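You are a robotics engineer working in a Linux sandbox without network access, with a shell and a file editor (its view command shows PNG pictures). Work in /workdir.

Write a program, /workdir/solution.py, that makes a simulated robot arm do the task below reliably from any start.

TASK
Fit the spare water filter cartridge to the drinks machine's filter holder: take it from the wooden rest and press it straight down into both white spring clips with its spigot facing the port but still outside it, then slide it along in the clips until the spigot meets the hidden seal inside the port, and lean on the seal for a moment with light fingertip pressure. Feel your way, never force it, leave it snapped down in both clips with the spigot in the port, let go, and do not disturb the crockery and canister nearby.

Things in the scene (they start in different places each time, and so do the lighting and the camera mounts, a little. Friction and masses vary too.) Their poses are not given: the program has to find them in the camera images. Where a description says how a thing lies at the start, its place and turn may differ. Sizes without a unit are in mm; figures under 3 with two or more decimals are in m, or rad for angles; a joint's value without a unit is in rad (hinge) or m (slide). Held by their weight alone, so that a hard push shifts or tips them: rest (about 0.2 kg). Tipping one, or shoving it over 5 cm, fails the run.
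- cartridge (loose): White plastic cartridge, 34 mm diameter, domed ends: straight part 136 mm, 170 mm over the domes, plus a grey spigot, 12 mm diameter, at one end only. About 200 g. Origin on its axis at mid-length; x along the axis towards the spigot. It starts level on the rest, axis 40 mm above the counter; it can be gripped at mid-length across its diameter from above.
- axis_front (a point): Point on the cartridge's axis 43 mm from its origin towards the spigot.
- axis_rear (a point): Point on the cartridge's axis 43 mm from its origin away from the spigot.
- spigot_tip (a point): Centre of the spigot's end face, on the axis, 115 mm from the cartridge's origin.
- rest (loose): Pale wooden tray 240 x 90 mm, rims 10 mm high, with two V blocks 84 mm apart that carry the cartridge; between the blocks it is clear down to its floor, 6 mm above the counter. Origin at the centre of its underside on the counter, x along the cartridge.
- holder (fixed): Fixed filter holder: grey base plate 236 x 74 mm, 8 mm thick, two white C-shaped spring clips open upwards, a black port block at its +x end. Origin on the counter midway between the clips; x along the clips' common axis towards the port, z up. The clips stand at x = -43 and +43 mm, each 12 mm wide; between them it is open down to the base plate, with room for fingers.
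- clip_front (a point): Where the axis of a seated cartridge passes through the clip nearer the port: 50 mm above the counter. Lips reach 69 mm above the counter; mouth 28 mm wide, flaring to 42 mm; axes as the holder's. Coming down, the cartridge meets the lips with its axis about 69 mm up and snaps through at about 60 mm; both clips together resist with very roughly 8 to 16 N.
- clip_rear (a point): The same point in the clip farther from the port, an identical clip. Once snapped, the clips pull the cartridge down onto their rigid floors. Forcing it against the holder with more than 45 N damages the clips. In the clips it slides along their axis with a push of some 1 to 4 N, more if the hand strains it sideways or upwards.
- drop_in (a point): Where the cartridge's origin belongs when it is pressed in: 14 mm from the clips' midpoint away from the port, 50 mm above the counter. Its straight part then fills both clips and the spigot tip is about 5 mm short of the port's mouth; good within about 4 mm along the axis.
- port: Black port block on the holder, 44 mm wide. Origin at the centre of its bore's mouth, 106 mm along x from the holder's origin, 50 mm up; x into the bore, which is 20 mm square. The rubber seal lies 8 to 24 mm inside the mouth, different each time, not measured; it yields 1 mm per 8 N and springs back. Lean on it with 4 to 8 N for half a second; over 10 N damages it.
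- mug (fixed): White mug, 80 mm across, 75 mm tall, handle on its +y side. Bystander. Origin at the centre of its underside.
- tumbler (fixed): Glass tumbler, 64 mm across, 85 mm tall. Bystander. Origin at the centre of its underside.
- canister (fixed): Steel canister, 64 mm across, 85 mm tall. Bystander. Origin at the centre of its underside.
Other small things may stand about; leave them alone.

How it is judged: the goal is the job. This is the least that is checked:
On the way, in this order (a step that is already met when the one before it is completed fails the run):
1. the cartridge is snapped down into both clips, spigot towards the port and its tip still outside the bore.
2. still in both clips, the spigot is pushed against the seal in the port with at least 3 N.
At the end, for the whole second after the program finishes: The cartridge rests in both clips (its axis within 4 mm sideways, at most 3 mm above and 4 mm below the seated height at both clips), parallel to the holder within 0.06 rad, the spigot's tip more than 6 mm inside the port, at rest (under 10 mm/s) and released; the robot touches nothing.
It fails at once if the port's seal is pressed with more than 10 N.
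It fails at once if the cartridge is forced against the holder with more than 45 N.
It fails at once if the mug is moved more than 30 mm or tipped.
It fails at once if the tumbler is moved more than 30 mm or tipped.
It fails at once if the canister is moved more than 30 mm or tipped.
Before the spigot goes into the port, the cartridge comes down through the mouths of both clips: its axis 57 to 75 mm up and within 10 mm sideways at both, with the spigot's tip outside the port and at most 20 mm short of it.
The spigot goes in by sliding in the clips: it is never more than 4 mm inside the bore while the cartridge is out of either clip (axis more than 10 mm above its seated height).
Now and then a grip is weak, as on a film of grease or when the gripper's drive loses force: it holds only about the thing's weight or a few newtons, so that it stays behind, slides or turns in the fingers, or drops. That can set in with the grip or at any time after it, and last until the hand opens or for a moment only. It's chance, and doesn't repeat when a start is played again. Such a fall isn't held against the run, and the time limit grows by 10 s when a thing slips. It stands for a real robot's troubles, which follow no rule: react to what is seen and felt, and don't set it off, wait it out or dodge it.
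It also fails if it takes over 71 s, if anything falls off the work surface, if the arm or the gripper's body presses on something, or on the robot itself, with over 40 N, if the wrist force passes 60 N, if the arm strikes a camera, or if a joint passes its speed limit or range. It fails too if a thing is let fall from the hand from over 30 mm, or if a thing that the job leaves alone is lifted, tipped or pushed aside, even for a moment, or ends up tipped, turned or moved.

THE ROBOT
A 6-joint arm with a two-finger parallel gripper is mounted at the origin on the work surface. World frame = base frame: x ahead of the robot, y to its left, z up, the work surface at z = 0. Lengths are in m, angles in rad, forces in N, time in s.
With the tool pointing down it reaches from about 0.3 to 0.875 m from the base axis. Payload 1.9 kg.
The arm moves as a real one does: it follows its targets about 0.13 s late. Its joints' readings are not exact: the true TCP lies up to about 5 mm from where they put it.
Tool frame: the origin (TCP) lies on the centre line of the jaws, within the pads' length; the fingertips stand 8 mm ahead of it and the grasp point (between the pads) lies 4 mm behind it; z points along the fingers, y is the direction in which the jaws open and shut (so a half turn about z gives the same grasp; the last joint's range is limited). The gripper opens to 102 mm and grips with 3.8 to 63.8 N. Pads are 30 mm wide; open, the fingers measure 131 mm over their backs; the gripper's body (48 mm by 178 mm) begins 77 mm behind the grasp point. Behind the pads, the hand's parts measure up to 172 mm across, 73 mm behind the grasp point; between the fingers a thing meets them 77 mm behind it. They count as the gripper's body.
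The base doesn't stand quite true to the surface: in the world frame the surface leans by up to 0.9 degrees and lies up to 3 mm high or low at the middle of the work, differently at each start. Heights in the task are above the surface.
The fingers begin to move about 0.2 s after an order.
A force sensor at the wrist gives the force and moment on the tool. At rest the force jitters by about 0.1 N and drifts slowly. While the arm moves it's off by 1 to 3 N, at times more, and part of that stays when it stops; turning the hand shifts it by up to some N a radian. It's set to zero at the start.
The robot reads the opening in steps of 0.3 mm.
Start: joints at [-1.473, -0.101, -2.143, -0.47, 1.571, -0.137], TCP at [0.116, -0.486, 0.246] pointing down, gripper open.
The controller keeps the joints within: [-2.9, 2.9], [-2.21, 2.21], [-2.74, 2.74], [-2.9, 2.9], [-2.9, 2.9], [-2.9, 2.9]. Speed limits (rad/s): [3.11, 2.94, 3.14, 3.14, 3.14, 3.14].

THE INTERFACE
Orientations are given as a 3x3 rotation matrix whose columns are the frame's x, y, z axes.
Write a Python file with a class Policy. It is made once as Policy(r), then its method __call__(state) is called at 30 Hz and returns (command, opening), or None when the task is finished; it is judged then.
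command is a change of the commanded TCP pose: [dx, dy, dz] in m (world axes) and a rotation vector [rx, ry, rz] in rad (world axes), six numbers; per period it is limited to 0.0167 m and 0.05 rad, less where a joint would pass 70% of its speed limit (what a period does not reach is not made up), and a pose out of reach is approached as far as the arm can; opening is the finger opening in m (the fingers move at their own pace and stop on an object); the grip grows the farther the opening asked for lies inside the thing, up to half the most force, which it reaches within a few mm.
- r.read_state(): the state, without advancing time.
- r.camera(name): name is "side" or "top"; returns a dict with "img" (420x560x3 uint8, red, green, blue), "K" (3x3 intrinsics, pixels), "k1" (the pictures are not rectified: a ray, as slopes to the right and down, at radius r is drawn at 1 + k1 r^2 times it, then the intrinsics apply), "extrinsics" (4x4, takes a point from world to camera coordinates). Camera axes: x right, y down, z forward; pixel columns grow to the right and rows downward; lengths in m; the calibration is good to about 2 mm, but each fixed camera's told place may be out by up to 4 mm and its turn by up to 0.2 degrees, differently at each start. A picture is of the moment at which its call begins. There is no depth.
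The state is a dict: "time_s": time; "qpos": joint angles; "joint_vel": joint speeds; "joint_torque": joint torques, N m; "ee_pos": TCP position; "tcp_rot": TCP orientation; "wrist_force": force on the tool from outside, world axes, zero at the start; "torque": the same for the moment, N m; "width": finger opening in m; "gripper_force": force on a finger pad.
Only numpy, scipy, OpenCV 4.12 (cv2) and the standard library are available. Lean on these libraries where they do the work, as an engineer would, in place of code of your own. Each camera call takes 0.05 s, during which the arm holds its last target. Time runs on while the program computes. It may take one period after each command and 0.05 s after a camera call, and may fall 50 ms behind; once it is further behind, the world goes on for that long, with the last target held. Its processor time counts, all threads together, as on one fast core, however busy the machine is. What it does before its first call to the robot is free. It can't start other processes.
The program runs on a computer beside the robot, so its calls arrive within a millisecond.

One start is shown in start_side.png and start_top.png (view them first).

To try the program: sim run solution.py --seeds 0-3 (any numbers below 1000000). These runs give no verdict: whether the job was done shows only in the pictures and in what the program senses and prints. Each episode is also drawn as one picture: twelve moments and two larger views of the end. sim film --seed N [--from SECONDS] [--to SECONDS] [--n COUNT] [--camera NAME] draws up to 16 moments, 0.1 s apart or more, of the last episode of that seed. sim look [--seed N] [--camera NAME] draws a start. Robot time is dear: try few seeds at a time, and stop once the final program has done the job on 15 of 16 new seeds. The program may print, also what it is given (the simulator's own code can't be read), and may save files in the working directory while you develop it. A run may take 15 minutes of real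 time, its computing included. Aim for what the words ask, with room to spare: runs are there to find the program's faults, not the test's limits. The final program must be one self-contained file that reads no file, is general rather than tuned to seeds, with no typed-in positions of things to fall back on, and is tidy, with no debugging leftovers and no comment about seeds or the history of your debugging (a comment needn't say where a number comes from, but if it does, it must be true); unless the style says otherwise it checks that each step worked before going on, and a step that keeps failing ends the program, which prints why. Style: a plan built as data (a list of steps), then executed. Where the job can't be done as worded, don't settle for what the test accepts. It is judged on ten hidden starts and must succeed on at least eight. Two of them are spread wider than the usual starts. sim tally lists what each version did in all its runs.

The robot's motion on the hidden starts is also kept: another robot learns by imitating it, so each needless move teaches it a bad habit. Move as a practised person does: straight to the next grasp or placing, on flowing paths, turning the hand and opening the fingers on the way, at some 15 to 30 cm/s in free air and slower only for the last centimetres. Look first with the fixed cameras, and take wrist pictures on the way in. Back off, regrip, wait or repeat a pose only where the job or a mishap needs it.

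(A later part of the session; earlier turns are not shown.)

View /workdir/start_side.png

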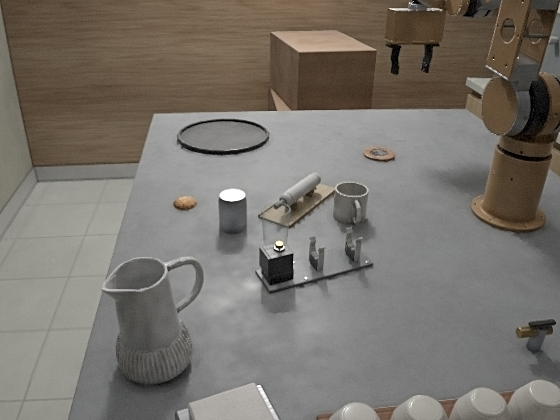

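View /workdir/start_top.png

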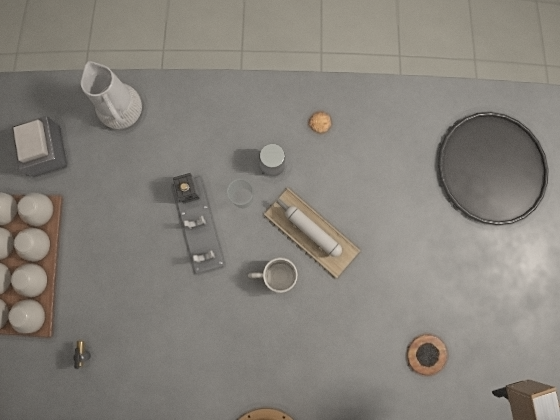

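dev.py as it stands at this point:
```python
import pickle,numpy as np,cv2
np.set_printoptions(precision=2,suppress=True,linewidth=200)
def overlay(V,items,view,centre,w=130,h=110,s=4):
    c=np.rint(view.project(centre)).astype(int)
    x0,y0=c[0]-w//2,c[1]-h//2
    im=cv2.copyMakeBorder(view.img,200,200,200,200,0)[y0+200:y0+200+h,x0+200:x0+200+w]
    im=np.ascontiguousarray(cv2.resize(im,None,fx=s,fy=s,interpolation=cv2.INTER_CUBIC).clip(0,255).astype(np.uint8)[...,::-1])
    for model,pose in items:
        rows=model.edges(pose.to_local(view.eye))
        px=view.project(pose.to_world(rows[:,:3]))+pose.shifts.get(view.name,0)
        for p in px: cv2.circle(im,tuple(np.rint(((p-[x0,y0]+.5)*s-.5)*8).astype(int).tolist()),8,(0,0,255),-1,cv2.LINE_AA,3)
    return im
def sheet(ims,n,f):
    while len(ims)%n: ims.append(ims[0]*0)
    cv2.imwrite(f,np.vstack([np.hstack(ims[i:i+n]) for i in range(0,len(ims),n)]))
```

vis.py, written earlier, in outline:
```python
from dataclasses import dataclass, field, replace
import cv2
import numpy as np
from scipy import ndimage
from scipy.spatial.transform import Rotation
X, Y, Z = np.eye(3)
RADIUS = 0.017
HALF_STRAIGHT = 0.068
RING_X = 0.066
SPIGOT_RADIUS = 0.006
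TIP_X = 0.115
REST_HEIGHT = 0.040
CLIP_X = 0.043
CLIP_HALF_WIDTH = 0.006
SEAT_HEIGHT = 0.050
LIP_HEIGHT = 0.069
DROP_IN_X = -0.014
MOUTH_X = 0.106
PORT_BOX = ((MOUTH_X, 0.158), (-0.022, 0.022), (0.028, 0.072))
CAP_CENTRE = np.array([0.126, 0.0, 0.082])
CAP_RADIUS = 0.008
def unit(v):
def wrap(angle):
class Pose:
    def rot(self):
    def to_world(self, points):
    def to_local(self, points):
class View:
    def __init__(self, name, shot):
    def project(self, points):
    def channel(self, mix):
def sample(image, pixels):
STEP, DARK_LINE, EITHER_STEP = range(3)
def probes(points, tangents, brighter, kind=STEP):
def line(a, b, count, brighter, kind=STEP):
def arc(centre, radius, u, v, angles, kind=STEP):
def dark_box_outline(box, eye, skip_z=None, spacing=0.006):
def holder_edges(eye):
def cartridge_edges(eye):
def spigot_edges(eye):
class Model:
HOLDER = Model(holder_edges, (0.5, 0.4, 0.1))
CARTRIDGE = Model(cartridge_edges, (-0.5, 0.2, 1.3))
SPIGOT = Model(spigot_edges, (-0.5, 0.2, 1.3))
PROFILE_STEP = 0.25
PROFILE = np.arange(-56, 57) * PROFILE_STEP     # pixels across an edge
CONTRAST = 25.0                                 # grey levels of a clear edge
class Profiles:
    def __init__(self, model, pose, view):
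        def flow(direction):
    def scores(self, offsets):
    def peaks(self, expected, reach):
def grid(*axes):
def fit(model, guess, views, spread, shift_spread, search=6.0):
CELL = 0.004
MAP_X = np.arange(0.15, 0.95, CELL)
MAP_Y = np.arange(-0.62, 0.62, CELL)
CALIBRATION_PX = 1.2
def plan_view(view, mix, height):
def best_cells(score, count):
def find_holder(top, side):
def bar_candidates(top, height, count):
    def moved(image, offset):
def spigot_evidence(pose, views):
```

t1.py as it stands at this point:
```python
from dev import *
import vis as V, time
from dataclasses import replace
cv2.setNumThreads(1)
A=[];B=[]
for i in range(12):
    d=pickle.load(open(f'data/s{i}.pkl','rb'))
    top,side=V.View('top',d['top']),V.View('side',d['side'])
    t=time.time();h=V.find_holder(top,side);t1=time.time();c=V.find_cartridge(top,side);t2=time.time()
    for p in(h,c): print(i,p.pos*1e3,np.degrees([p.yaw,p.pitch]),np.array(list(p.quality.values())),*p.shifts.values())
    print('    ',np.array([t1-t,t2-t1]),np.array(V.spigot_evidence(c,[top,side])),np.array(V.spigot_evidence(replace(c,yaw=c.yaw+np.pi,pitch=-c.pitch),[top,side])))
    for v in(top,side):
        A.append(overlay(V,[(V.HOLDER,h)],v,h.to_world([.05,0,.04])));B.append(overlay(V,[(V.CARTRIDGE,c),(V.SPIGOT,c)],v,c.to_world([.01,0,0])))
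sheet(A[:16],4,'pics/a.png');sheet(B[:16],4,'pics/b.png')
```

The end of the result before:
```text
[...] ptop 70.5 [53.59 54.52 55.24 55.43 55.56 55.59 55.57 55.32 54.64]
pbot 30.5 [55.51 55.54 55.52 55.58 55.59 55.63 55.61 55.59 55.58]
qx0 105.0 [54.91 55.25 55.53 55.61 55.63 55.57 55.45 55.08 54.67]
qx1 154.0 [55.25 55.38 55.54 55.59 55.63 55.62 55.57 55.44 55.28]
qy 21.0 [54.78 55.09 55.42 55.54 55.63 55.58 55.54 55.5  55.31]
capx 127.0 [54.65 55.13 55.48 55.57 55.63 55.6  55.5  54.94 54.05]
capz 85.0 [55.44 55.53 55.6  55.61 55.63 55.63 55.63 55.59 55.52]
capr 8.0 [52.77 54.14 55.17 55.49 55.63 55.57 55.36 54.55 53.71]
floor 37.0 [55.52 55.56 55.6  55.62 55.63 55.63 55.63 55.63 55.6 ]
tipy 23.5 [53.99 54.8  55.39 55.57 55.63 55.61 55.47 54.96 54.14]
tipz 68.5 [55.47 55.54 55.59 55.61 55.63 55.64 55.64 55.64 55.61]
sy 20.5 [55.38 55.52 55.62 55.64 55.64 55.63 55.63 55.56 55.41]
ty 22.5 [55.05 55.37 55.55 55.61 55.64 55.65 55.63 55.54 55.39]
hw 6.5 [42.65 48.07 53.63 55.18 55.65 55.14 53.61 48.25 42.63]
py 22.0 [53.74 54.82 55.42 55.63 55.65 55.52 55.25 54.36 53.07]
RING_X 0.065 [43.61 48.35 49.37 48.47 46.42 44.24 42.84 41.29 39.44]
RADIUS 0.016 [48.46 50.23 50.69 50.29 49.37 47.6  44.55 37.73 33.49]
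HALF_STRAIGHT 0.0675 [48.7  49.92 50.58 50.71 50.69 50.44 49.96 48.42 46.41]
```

```bash
cd /workdir; sed -i 's/^G=dict.*/G=dict(px1=.158,ptop=.071,pbot=.030,qx0=.105,qx1=.154,qy=.021,capx=.127,capz=.084,capr=.008,floor=.036,tipy=.0235,tipz=.068,sy=.0205,ty=.0225,hw=.0065,py=.022)/; s/^RING_X = .*/RING_X = 0.065/; s/^RADIUS = .*/RADIUS = 0.0163/' vis.py
cat > ex_tail.py <<'E'

import pickle
class Policy:
    def __init__(s,r):
        s.r=r; s.st=r.read_state(); s.log=[]; s.shots=[]; s.ph=''
        a,b=s.snap('start'); s.h=find_holder(a,b); s.c=find_cartridge(a,b)
        s.p=s.st['ee_pos'].copy(); s.R=s.st['tcp_rot'].copy(); s.o=.102; s.g=s.run()
    def snap(s,tag):
        st=s.r.read_state(); b=s.r.camera('side'); a=s.r.camera('top'); s.shots.append((tag,st,a,b)); return View('top',a),View('side',b)
    def __call__(s,st):
        s.st=st; s.log.append((s.ph,st,s.p.copy()))
        try: return next(s.g),s.o
        except StopIteration:
            pickle.dump((s.log,s.shots,s.h.__dict__,s.c.__dict__),open('/workdir/data/ex_%d.pkl'%(s.h.pos[0]*1e3),'wb'))
    def mv(s,p,yaw,T):
        R=Rotation.from_euler('ZX',[yaw,np.pi]).as_matrix(); w=Rotation.from_matrix(R@s.R.T).as_rotvec(); d=p-s.p; s.R=R
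        u=np.linspace(0,1,int(T*30)); u=u*u*(3-2*u)
        for k in np.diff(u):
            s.p=s.p+k*d; yield np.r_[k*d,k*w]
    def step(s,d):
        s.p=s.p+d; return np.r_[d,0,0,0]
    def wait(s,n):
        for _ in range(n): yield np.zeros(6)
    def run(s):
        c,h=s.c,s.h
        s.ph='app'; s.o=.066; yield from s.mv(c.pos+.09*Z,c.yaw,3); yield from s.wait(8); s.snap('above')
        s.ph='down'; yield from s.mv(c.pos+.045*Z,c.yaw,.6); yield from s.wait(8); s.snap('above2')
        yield from s.mv(c.pos-.004*Z,c.yaw,.8); yield from s.wait(8)
        s.ph='close'; s.o=.02; yield from s.wait(30); s.snap('grip')
        s.ph='lift'; yield from s.mv(c.pos+.1*Z,c.yaw,1); yield from s.wait(10); s.snap('lift')
        s.ph='carry'; yield from s.mv(h.to_world([-.014,0,.14]),h.yaw,2);yield from s.mv(h.to_world([-.014,0,.085]),h.yaw,.8); yield from s.wait(12); s.snap('hover')
        f0=s.st['wrist_force'].copy(); ax,lat=h.rot[:,0],h.rot[:,1]
        s.ph='press'
        while True:
            f=s.st['wrist_force']-f0
            if f[2]>25 or s.p[2]<.03 or (s.st['ee_pos'][2]<.051 and f[2]>8): break
            yield s.step(-.0004*Z+lat*(f@lat)*1e-5)
        s.ph='relax'
        for _ in range(40):
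            f=s.st['wrist_force']-f0
            yield s.step(Z*(f[2]-2)*1e-5+lat*(f@lat)*1e-5)
        s.snap('seat'); s.ph='slide'
        for _ in range(300):
            f=s.st['wrist_force']-f0
            if -f@ax>6.5: break
            yield s.step(ax*.00012+Z*(f[2]-2)*.5e-5+lat*(f@lat)*.5e-5)
        s.ph='hold'; yield from s.wait(25); s.snap('in')
        s.ph='open'; s.o=.06; yield from s.wait(20); yield from s.mv(s.p+.07*Z,h.yaw,.8); yield from s.wait(6); s.snap('end')
E
cat vis.py ex_tail.py > ex.py; sim run ex.py --seeds 0-1
cat > t3.py <<'E'
from dev import *
import vis as V,glob
ims=[]
for fn in sorted(glob.glob('data/ex_*')):
    log,shots,h,c=pickle.load(open(fn,'rb'));h=V.Pose(**h);c=V.Pose(**c)
    print(fn)
    for i,(ph,st,p) in enumerate(log):
        o=c if ph in('app','down','close','lift') else h
        if i%{'app':12,'carry':8,'slide':8,'down':6,'relax':6,'open':6,'lift':5}.get(ph,3)==0: print(ph,'%.2f'%st['time_s'],o.to_local(p)*1e3,(st['ee_pos']-p)@o.rot*1e3,st['wrist_force']@o.rot,st['torque']@o.rot,'%.1f %.0f'%(st['width']*1e3,st['gripper_force']),file=open(fn[5:-4]+'.txt','a'))
    for tag,st,a,b in shots:
        if tag in('above2','hover','seat','end'):
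          for n,s in(('top',a),('side',b)): ims.append(overlay(V,[],V.View(n,s),st['ee_pos']+[0.02,0,0.02],160,140,3))
sheet(ims,4,'pics/a.png')
E
rm -f ex_*.txt; python3 t3.py; cat $(ls ex_*.txt|head -1)
```

View /workdir/pics/a.png

```text
seed 0: ran (25.75 s, 0.15 s of it while the program computed)
  peaks (forces smoothed over 0.04 s; joint_speed as a share of its limit): {'wrist_N': 16.24, 'joint_speed': 0.31}
seed 1: ran (26.56 s, 0.16 s of it while the program computed)
  peaks (forces smoothed over 0.04 s; joint_speed as a share of its limit): {'wrist_N': 16.56, 'joint_speed': 0.48}
seed 0 drawn, picture: /workdir/pics/film_14_0.png
seed 1 drawn, picture: /workdir/pics/film_14_1.png
2 run
data/ex_475.pkl
data/ex_543.pkl
 0.26 [-442.42 -194.74  244.69] [ 0.  0. -0.] [-0.08  0.12 -0.05] [0.01 0.01 0.  ] 102.0 0
app 0.66 [-462.54 -719.29  199.36] [-12.35 -18.69   2.73] [ 0.19 -0.22 -0.38] [-0.03  0.03 -0.01] 68.3 0
app 1.06 [-399.62 -621.43  184.48] [-22.9  -36.17   6.4 ] [-1.05 -0.47  0.53] [-0.02  0.01  0.01] 66.1 0
app 1.46 [-312.25 -485.54  163.82] [-28.9  -46.84   8.82] [ 0.84  1.21 -0.85] [ 0.    0.02 -0.  ] 66.1 0
app 1.86 [-214.73 -333.88  140.76] [-29.31 -50.34  11.21] [0.18 1.04 2.54] [-0.01 -0.    0.01] 66.1 0
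app 2.26 [-121.39 -188.71  118.69] [-29.2  -44.25   7.79] [ 1.8   1.37 -0.13] [ 0.02 -0.01  0.01] 66.1 0
app 2.66 [-46.54 -72.29 100.99] [-22.77 -32.95   5.26] [0.7  0.91 1.01] [0.05 0.   0.01] 66.1 0
app 3.06 [-4.5  -6.9  91.05] [-10.5  -14.28   2.99] [ 0.31  0.74 -0.37] [ 0.04 -0.04  0.01] 66.1 0
app 3.46 [-0.06 -0.   90.  ] [-0.49 -0.6   1.16] [0.12 0.71 0.29] [-0.01 -0.02  0.01] 66.1 0
down 3.76 [-0.06 -0.   80.61] [ 0.11 -0.41  9.36] [ 0.32  1.02 -0.36] [-0.01  0.01  0.02] 66.1 0
down 3.96 [-0.04 -0.   57.86] [ 0.54 -0.26 15.6 ] [-0.29  0.95 -0.7 ] [-0.01 -0.01 -0.  ] 66.1 0
down 4.16 [-0.03 -0.   45.  ] [-0.86 -0.76  4.89] [ 0.48  0.84 -0.23] [ 0.02 -0.01  0.02] 66.1 0
down 4.36 [-0.03 -0.   45.  ] [-0.4  -0.6  -0.19] [ 0.27  1.01 -0.08] [ 0.03 -0.    0.03] 66.1 0
down 4.66 [-0.03 -0.   41.07] [ 0.39 -0.32  5.08] [ 0.22  0.5  -0.15] [ 0.01 -0.    0.02] 66.1 0
down 4.86 [-0.02 -0.   25.27] [ 0.82 -0.17 12.6 ] [0.66 0.89 0.51] [ 0.01 -0.01 -0.01] 66.1 0
down 5.06 [-0.   -0.    6.85] [-0.3  -0.56 11.08] [-0.27  0.99 -0.02] [ 0.   -0.02  0.01] 66.1 0
down 5.26 [ 0.   -0.   -3.73] [-0.91 -0.78  4.69] [ 0.31  1.3  -0.86] [ 0.01 -0.02  0.03] 66.1 0
down 5.46 [ 0. -0. -4.] [-0.92 -0.78 -0.24] [0.2  0.58 0.19] [-0.   -0.01  0.01] 66.1 0
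close 5.66 [ 0. -0. -4.] [-0.1  -0.49  0.57] [0.04 0.85 0.2 ] [ 0.01 -0.    0.02] 66.1 0
close 5.76 [ 0. -0. -4.] [-0.04 -0.47  0.64] [0.1  0.87 0.05] [ 0.   -0.01  0.02] 66.1 0
close 5.86 [ 0. -0. -4.] [-0.01 -0.46  0.67] [0.17 0.72 0.01] [-0.   -0.    0.02] 47.4 0
close 5.96 [ 0. -0. -4.] [ 0.02 -0.37  0.7 ] [-0.16  0.95 -1.39] [-0.07  0.02  0.03] 33.7 32
close 6.06 [ 0. -0. -4.] [ 0.02 -0.37  0.7 ] [-0.25  1.   -1.24] [0.03 0.04 0.04] 33.7 32
close 6.16 [ 0. -0. -4.] [ 0.02 -0.37  0.7 ] [-0.06  1.   -1.15] [0.01 0.03 0.05] 33.7 32
close 6.26 [ 0. -0. -4.] [ 0.02 -0.37  0.7 ] [-0.32  1.17 -1.24] [0.01 0.05 0.04] 33.7 32
close 6.36 [ 0. -0. -4.] [ 0.02 -0.37  0.7 ] [-0.13  1.14 -1.14] [0.01 0.04 0.05] 33.7 32
close 6.46 [ 0. -0. -4.] [ 0.02 -0.37  0.7 ] [-0.46  1.16 -1.01] [0.02 0.05 0.05] 33.7 32
close 6.56 [ 0. -0. -4.] [ 0.02 -0.37  0.69] [-0.15  0.85 -1.1 ] [0.   0.03 0.04] 33.7 32
lift 6.72 [ 0.   -0.   -2.58] [ 0.02 -0.37 -0.72] [-0.22  0.98 -0.9 ] [0.01 0.04 0.05] 33.7 32
lift 6.89 [-0.01 -0.   11.25] [ -0.65  -0.64 -11.88] [ 0.19  0.49 -3.79] [0.01 0.02 0.02] 33.4 32
lift 7.06 [-0.02 -0.   34.68] [ -0.05  -0.47 -17.54] [ 0.49  0.53 -3.23] [0.02 0.   0.  ] 33.4 32
lift 7.22 [-0.04 -0.   61.32] [ -0.31  -0.56 -19.13] [ 0.02  0.26 -3.66] [0.01 0.03 0.02] 33.4 32
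lift 7.39 [-0.06 -0.   84.75] [  0.11  -0.41 -15.66] [-0.1   0.3  -2.75] [0.02 0.03 0.02] 33.4 32
lift 7.56 [-0.07 -0.   98.58] [ 0.41 -0.3  -7.35] [ 0.07  0.47 -2.31] [-0.01  0.01  0.01] 33.4 32
lift 7.72 [ -0.07  -0.   100.  ] [ 0.55 -0.27  1.24] [ 0.66  0.72 -1.83] [0.02 0.   0.01] 33.4 32
lift 7.89 [ -0.07  -0.   100.  ] [-0.32 -0.59  0.22] [ 0.45  0.64 -2.77] [0.01 0.01 0.02] 33.4 32
carry 8.12 [166.81 465.64 141.78] [0.31 1.07 0.12] [ 0.79  0.47 -2.39] [-0.01  0.    0.03] 33.4 32
carry 8.39 [153.55 431.5  141.65] [ 7.25 20.56 -0.4 ] [ 0.64  1.54 -2.61] [0.09 0.   0.02] 33.4 32
carry 8.66 [127.07 363.29 141.39] [13.38 34.36  0.69] [ 0.13  1.75 -3.22] [ 0.07 -0.    0.01] 33.4 32
carry 8.93 [ 92.78 274.99 141.05] [16.75 42.26  1.13] [-0.07  1.53 -3.41] [ 0.03 -0.    0.02] 33.4 32
carry 9.19 [ 56.12 180.57 140.69] [17.43 43.46  1.51] [ 0.75  0.56 -1.75] [-0.    0.02  0.02] 33.4 32
carry 9.46 [ 22.51  94.01 140.36] [15.16 38.01  1.6 ] [ 0.23  1.43 -3.41] [-0.02  0.02  0.02] 33.4 32
carry 9.72 [ -2.62  29.3  140.11] [ 9.64 26.34  1.44] [ 0.44 -0.45 -2.87] [-0.05  0.02  0.01] 33.4 32
carry 9.99 [-13.85   0.4  140.  ] [2.07 7.73 1.15] [-0.03  0.13 -3.2 ] [-0.08  0.06  0.03] 33.4 32
carry 10.26 [-14.     0.   127.82] [ 0.28 -1.01 10.66] [ 0.85  0.5  -1.51] [-0.02 -0.01  0.02] 33.4 32
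carry 10.53 [-14.     0.   100.33] [ 0.02 -0.36 13.56] [ 0.1   0.41 -2.76] [0.02 0.01 0.01] 33.4 32
carry 10.79 [-14.   0.  85.] [-0.56  0.34  3.59] [ 0.49  1.19 -2.99] [0.01 0.01 0.02] 33.4 32
carry 11.06 [-14.   0.  85.] [ 0.1  -0.28  0.68] [ 0.54  0.96 -2.62] [0.01 0.01 0.02] 33.4 32
press 11.36 [-14.   -0.   84.2] [ 0.22 -0.39  1.77] [ 0.63  0.9  -2.82] [0.02 0.01 0.  ] 33.4 32
press 11.46 [-13.99  -0.01  83.  ] [ 0.47 -0.67  2.99] [ 0.61  0.7  -2.36] [ 0.01 -0.01  0.01] 33.4 32
press 11.56 [-13.99  -0.02  81.8 ] [ 0.31 -0.49  2.75] [ 0.48  0.75 -2.63] [0.   0.   0.03] 33.4 32
press 11.66 [-13.98  -0.02  80.6 ] [ 0.09 -0.25  2.19] [ 0.29  0.5  -2.73] [0.02 0.01 0.02] 33.4 32
press 11.76 [-13.98  -0.03  79.4 ] [-0.03 -0.28  2.01] [ 0.61  0.73 -2.85] [0.   0.03 0.02] 33.4 32
press 11.86 [-13.97  -0.04  78.2 ] [-0.07 -0.39  2.04] [ 0.17  0.64 -2.56] [ 0.02  0.01 -0.  ] 33.4 32
press 11.96 [-13.97  -0.05  77.  ] [-0.07 -0.46  2.1 ] [ 0.47  0.28 -2.02] [-0.04  0.   -0.  ] 33.4 32
press 12.06 [-13.96  -0.08  75.8 ] [ 0.13 -0.75  2.43] [ 0.38 -0.58 -0.46] [-0.23 -0.01 -0.01] 33.4 32
press 12.16 [-13.96  -0.14  74.6 ] [ 0.28 -0.99  2.71] [ 0.54 -1.63  0.65] [-0.43 -0.02 -0.03] 33.4 32
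press 12.26 [-13.95  -0.22  73.4 ] [ 0.38 -1.17  2.92] [ 0.3  -2.39  2.37] [-0.66  0.   -0.02] 33.4 32
press 12.36 [-13.95  -0.34  72.2 ] [ 0.38 -1.27  3.  ] [ 0.37 -3.52  3.2 ] [-0.85 -0.01 -0.03] 33.7 32
press 12.46 [-13.94  -0.49  71.  ] [ 0.35 -1.23  2.95] [ 0.37 -4.4   3.81] [-1.02 -0.06 -0.03] 33.7 32
press 12.56 [-13.94  -0.65  69.8 ] [ 0.33 -1.23  2.93] [ 0.96 -5.2   3.97] [-1.19 -0.12 -0.03] 33.7 32
press 12.66 [-13.93  -0.83  68.6 ] [ 0.31 -1.28  2.98] [ 0.83 -5.45  4.32] [-1.28 -0.14 -0.06] 33.7 32
press 12.76 [-13.93  -1.03  67.4 ] [ 0.33 -1.43  3.15] [-0.19 -5.71  7.77] [-1.31 -0.01 -0.03] 33.7 32
press 12.86 [-13.92  -1.24  66.2 ] [ 0.43 -1.76  3.56] [-0.14 -6.39  9.29] [-1.41  0.07 -0.02] 33.7 32
press 12.96 [-13.92  -1.47  65.  ] [ 0.6  -2.15  3.97] [-0.1  -7.07 10.8 ] [-1.51  0.11 -0.  ] 33.7 32
press 13.06 [-13.91  -1.72  63.8 ] [ 0.8  -2.49  4.33] [-0.4  -7.88 11.5 ] [-1.65  0.05 -0.02] 33.7 32
press 13.16 [-13.91  -1.99  62.6 ] [ 0.96 -2.76  4.61] [-0.29 -8.77 11.54] [-1.82 -0.05 -0.04] 33.7 32
press 13.26 [-13.9   -2.29  61.4 ] [ 1.03 -2.95  4.77] [ 0.57 -9.45 10.97] [-2.02 -0.14 -0.04] 33.7 32
press 13.36 [-13.9   -2.61  60.2 ] [ 1.   -3.09  4.83] [  0.77 -10.76  10.39] [-2.21 -0.19 -0.09] 33.7 32
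press 13.46 [-13.89  -2.96  59.  ] [ 0.91 -3.17  4.8 ] [  0.92 -11.55   9.54] [-2.39 -0.2  -0.12] 33.7 32
press 13.56 [-13.89  -3.34  57.8 ] [ 0.77 -3.19  4.71] [  0.91 -12.22   8.41] [-2.52 -0.21 -0.13] 33.7 32
press 13.66 [-13.88  -3.75  56.6 ] [ 0.6  -3.14  4.55] [  1.03 -12.82   6.97] [-2.63 -0.19 -0.15] 33.7 32
press 13.76 [-13.88  -4.16  55.4 ] [ 0.41 -3.02  4.34] [  0.94 -12.63   5.85] [-2.63 -0.18 -0.18] 33.7 32
press 13.86 [-13.87  -4.56  54.2 ] [ 0.23 -2.8   4.07] [  1.01 -11.54   4.79] [-2.46 -0.18 -0.15] 33.7 32
press 13.96 [-13.87  -4.93  53.  ] [ 0.04 -2.53  3.78] [  0.76 -10.82   4.22] [-2.33 -0.19 -0.18] 33.7 32
press 14.06 [-13.86  -5.29  51.8 ] [-0.18 -2.23  3.43] [  1.12 -10.76   2.73] [-2.26 -0.19 -0.15] 33.7 32
press 14.16 [-13.86  -5.64  50.6 ] [-0.46 -1.91  3.03] [  1.2  -10.46   1.38] [-2.22 -0.17 -0.17] 33.7 32
press 14.26 [-13.85  -5.98  49.4 ] [-0.77 -1.57  2.6 ] [  0.87 -10.72  -0.46] [-2.2  -0.13 -0.16] 33.7 32
press 14.36 [-13.85  -6.32  48.2 ] [-1.07 -1.24  2.18] [  0.45 -10.16  -2.21] [-2.15 -0.09 -0.17] 33.7 32
press 14.46 [-13.84  -6.65  47.  ] [-1.34 -0.93  1.81] [ 0.56 -9.   -3.76] [-1.97 -0.03 -0.16] 33.7 32
press 14.56 [-13.84  -6.93  45.8 ] [-1.54 -0.45  1.39] [ 0.63 -7.33 -4.06] [-1.65  0.01 -0.13] 33.7 32
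press 14.66 [-13.83  -7.17  44.6 ] [-1.55 -0.1   1.17] [-0.52 -4.4   0.87] [-1.    0.36 -0.14] 33.7 32
relax 14.76 [-13.83  -7.27  44.42] [-0.84 -0.81  1.22] [-5.06  0.29 14.24] [-0.07  1.29 -0.05] 33.4 32
relax 14.96 [-13.84  -7.29  45.38] [-0.47 -1.14  0.28] [-4.38  0.14 10.7 ] [-0.11  1.17 -0.05] 33.4 32
relax 15.16 [-13.84  -7.55  45.71] [-0.53 -0.54  0.04] [ 1.52 -4.95  0.54] [-1.19 -0.05 -0.06] 33.7 32
relax 15.36 [-13.84  -7.88  45.79] [-0.53 -0.2  -0.06] [ 0.82 -3.32  2.26] [-0.81  0.09 -0.06] 33.7 32
relax 15.56 [-13.84  -8.16  45.87] [-0.55  0.07 -0.1 ] [ 1.66 -4.14 -2.14] [-0.96 -0.1  -0.06] 33.7 32
relax 15.76 [-13.84  -8.41  45.78] [-0.53  0.28 -0.  ] [ 0.24 -1.73 -1.83] [-0.48  0.2  -0.11] 33.7 32
relax 15.96 [-13.84  -8.57  45.66] [-0.48  0.15  0.22] [-0.46 -1.64 -3.77] [-0.49  0.23 -0.07] 33.4 32
slide 16.32 [-13.12  -8.68  45.5 ] [-0.74 -0.32  0.61] [-0.23 -0.29 -3.44] [-0.21  0.15 -0.04] 33.4 32
slide 16.59 [-12.16  -8.69  45.42] [-0.84 -0.64  0.54] [-0.72  1.21 -2.26] [ 0.08  0.28 -0.02] 33.4 32
slide 16.86 [-11.2   -8.69  45.34] [-0.46 -0.55  0.72] [-0.41  0.88 -3.46] [-0.    0.2  -0.02] 33.4 32
slide 17.12 [-10.24  -8.7   45.26] [-0.45 -0.54  0.73] [-0.59  0.97 -2.29] [ 0.    0.24 -0.03] 33.4 32
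slide 17.39 [-9.28 -8.7  45.21] [-0.47 -0.56  0.72] [-0.55  0.65 -1.76] [ 0.01  0.27 -0.03] 33.4 32
slide 17.66 [-8.32 -8.71 45.19] [-0.48 -0.55  0.69] [-0.88  0.9  -1.13] [-0.01  0.34 -0.01] 33.4 32
slide 17.93 [-7.36 -8.7  45.19] [-0.51 -0.54  0.65] [-0.7   0.91 -0.47] [-0.01  0.36 -0.02] 33.4 32
slide 18.19 [-6.4  -8.71 45.2 ] [-0.52 -0.51  0.62] [-0.74  0.52 -0.09] [-0.05  0.37 -0.02] 33.4 32
slide 18.46 [-5.44 -8.73 45.22] [-0.55 -0.48  0.58] [-1.05  0.31 -0.09] [-0.03  0.35 -0.02] 33.4 32
slide 18.73 [-4.48 -8.75 45.24] [-0.56 -0.45  0.56] [-0.82  0.27 -0.47] [-0.05  0.35 -0.03] 33.4 32
slide 18.99 [-3.52 -8.77 45.26] [-0.57 -0.43  0.54] [-0.62  0.26 -0.58] [-0.06  0.35 -0.03] 33.4 32
slide 19.26 [-2.56 -8.8  45.26] [-0.58 -0.42  0.54] [-0.74  0.03 -0.74] [-0.04  0.32 -0.01] 33.4 32
slide 19.52 [-1.6  -8.83 45.26] [-0.58 -0.42  0.54] [-0.7   0.09 -0.98] [-0.    0.34 -0.02] 33.4 32
slide 19.79 [-0.64 -8.85 45.26] [-0.58 -0.42  0.54] [-0.76  0.42 -1.09] [ 0.02  0.34 -0.02] 33.4 32
slide 20.06 [ 0.32 -8.87 45.24] [-0.57 -0.43  0.55] [-1.06  0.87 -0.94] [ 0.03  0.34 -0.03] 33.4 32
slide 20.32 [ 1.28 -8.87 45.23] [-0.57 -0.44  0.55] [-0.79  0.82 -1.16] [ 0.04  0.34 -0.01] 33.4 32
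slide 20.59 [ 2.24 -8.87 45.22] [-0.56 -0.44  0.56] [-0.69  0.53 -0.96] [ 0.04  0.34 -0.03] 33.4 32
slide 20.86 [ 3.2  -8.89 45.21] [-0.56 -0.44  0.56] [-0.92  0.52 -1.07] [ 0.06  0.33 -0.04] 33.4 32
slide 21.12 [ 4.16 -8.9  45.2 ] [-0.54 -0.43  0.57] [-0.76  0.73 -0.97] [ 0.05  0.36 -0.03] 33.4 32
slide 21.39 [ 5.12 -8.9  45.19] [-0.54 -0.43  0.57] [-0.78  0.86 -0.92] [ 0.04  0.36 -0.02] 33.4 32
slide 21.66 [ 6.08 -8.9  45.19] [-0.54 -0.44  0.56] [-0.64  1.02 -0.88] [ 0.06  0.35 -0.01] 33.4 32
slide 21.93 [ 7.04 -8.9  45.19] [-0.54 -0.44  0.56] [-0.81  0.89 -1.08] [ 0.05  0.34 -0.02] 33.4 32
slide 22.19 [ 8.   -8.89 45.17] [-0.54 -0.44  0.57] [-0.55  1.06 -1.09] [ 0.05  0.34 -0.02] 33.4 32
slide 22.46 [ 8.96 -8.89 45.19] [-0.72 -0.48  0.51] [-3.98  1.66  1.94] [0.24 1.   0.02] 33.4 32
hold 22.66 [ 9.44 -8.87 45.26] [-0.82 -0.56  0.41] [-7.09  2.67  4.35] [0.38 1.59 0.07] 33.4 32
hold 22.76 [ 9.44 -8.87 45.26] [-0.75 -0.58  0.4 ] [-7.86  2.81  4.96] [0.43 1.73 0.09] 33.4 32
hold 22.86 [ 9.44 -8.87 45.26] [-0.74 -0.58  0.4 ] [-7.76  3.07  5.07] [0.42 1.73 0.11] 33.4 32
hold 22.96 [ 9.44 -8.87 45.26] [-0.74 -0.58  0.4 ] [-7.93  3.1   5.  ] [0.42 1.73 0.1 ] 33.4 32
hold 23.06 [ 9.44 -8.87 45.26] [-0.74 -0.58  0.4 ] [-7.87  3.09  4.96] [0.44 1.73 0.1 ] 33.4 32
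hold 23.16 [ 9.44 -8.87 45.26] [-0.74 -0.58  0.4 ] [-7.79  2.87  5.12] [0.44 1.74 0.09] 33.4 32
hold 23.26 [ 9.44 -8.87 45.26] [-0.74 -0.58  0.4 ] [-7.69  2.95  4.89] [0.45 1.74 0.09] 33.4 32
hold 23.36 [ 9.44 -8.87 45.26] [-0.74 -0.58  0.4 ] [-7.78  3.25  4.95] [0.44 1.75 0.09] 33.4 32
open 23.56 [ 9.44 -8.87 45.26] [-0.74 -0.58  0.4 ] [-7.9   3.08  5.03] [0.45 1.74 0.1 ] 33.4 32
open 23.76 [ 9.44 -8.87 45.26] [-0.33 -0.42  0.52] [0.15 0.9  0.29] [0.01 0.03 0.01] 36.8 0
open 23.96 [ 9.44 -8.87 45.26] [ 0.43 -0.5   0.85] [ 0.7   0.6  -0.09] [ 0.02 -0.01  0.02] 59.6 0
open 24.16 [ 9.44 -8.87 45.26] [ 0.43 -0.49  0.82] [0.45 0.59 0.07] [-0.    0.    0.01] 59.9 0
open 24.36 [ 9.41 -8.87 53.75] [ 0.2  -0.23 -7.3 ] [ 0.42  0.5  -0.69] [-0.    0.    0.02] 59.9 0
open 24.56 [ 9.31 -8.87 77.98] [  0.21  -0.2  -15.87] [ 0.15  0.98 -0.25] [-0.   -0.03  0.03] 59.9 0
open 24.76 [  9.2   -8.87 103.46] [  0.44  -0.43 -14.21] [ 1.49  1.1  -0.67] [ 0.   -0.    0.02] 59.9 0
open 24.96 [  9.16  -8.87 115.26] [ 0.92 -0.98 -2.99] [ 0.79  0.72 -0.02] [0.02 0.01 0.02] 59.9 0
open 25.16 [  9.16  -8.87 115.26] [ 0.24 -0.48  1.06] [0.7  0.79 0.07] [ 0.02 -0.01  0.  ] 59.9 0
```

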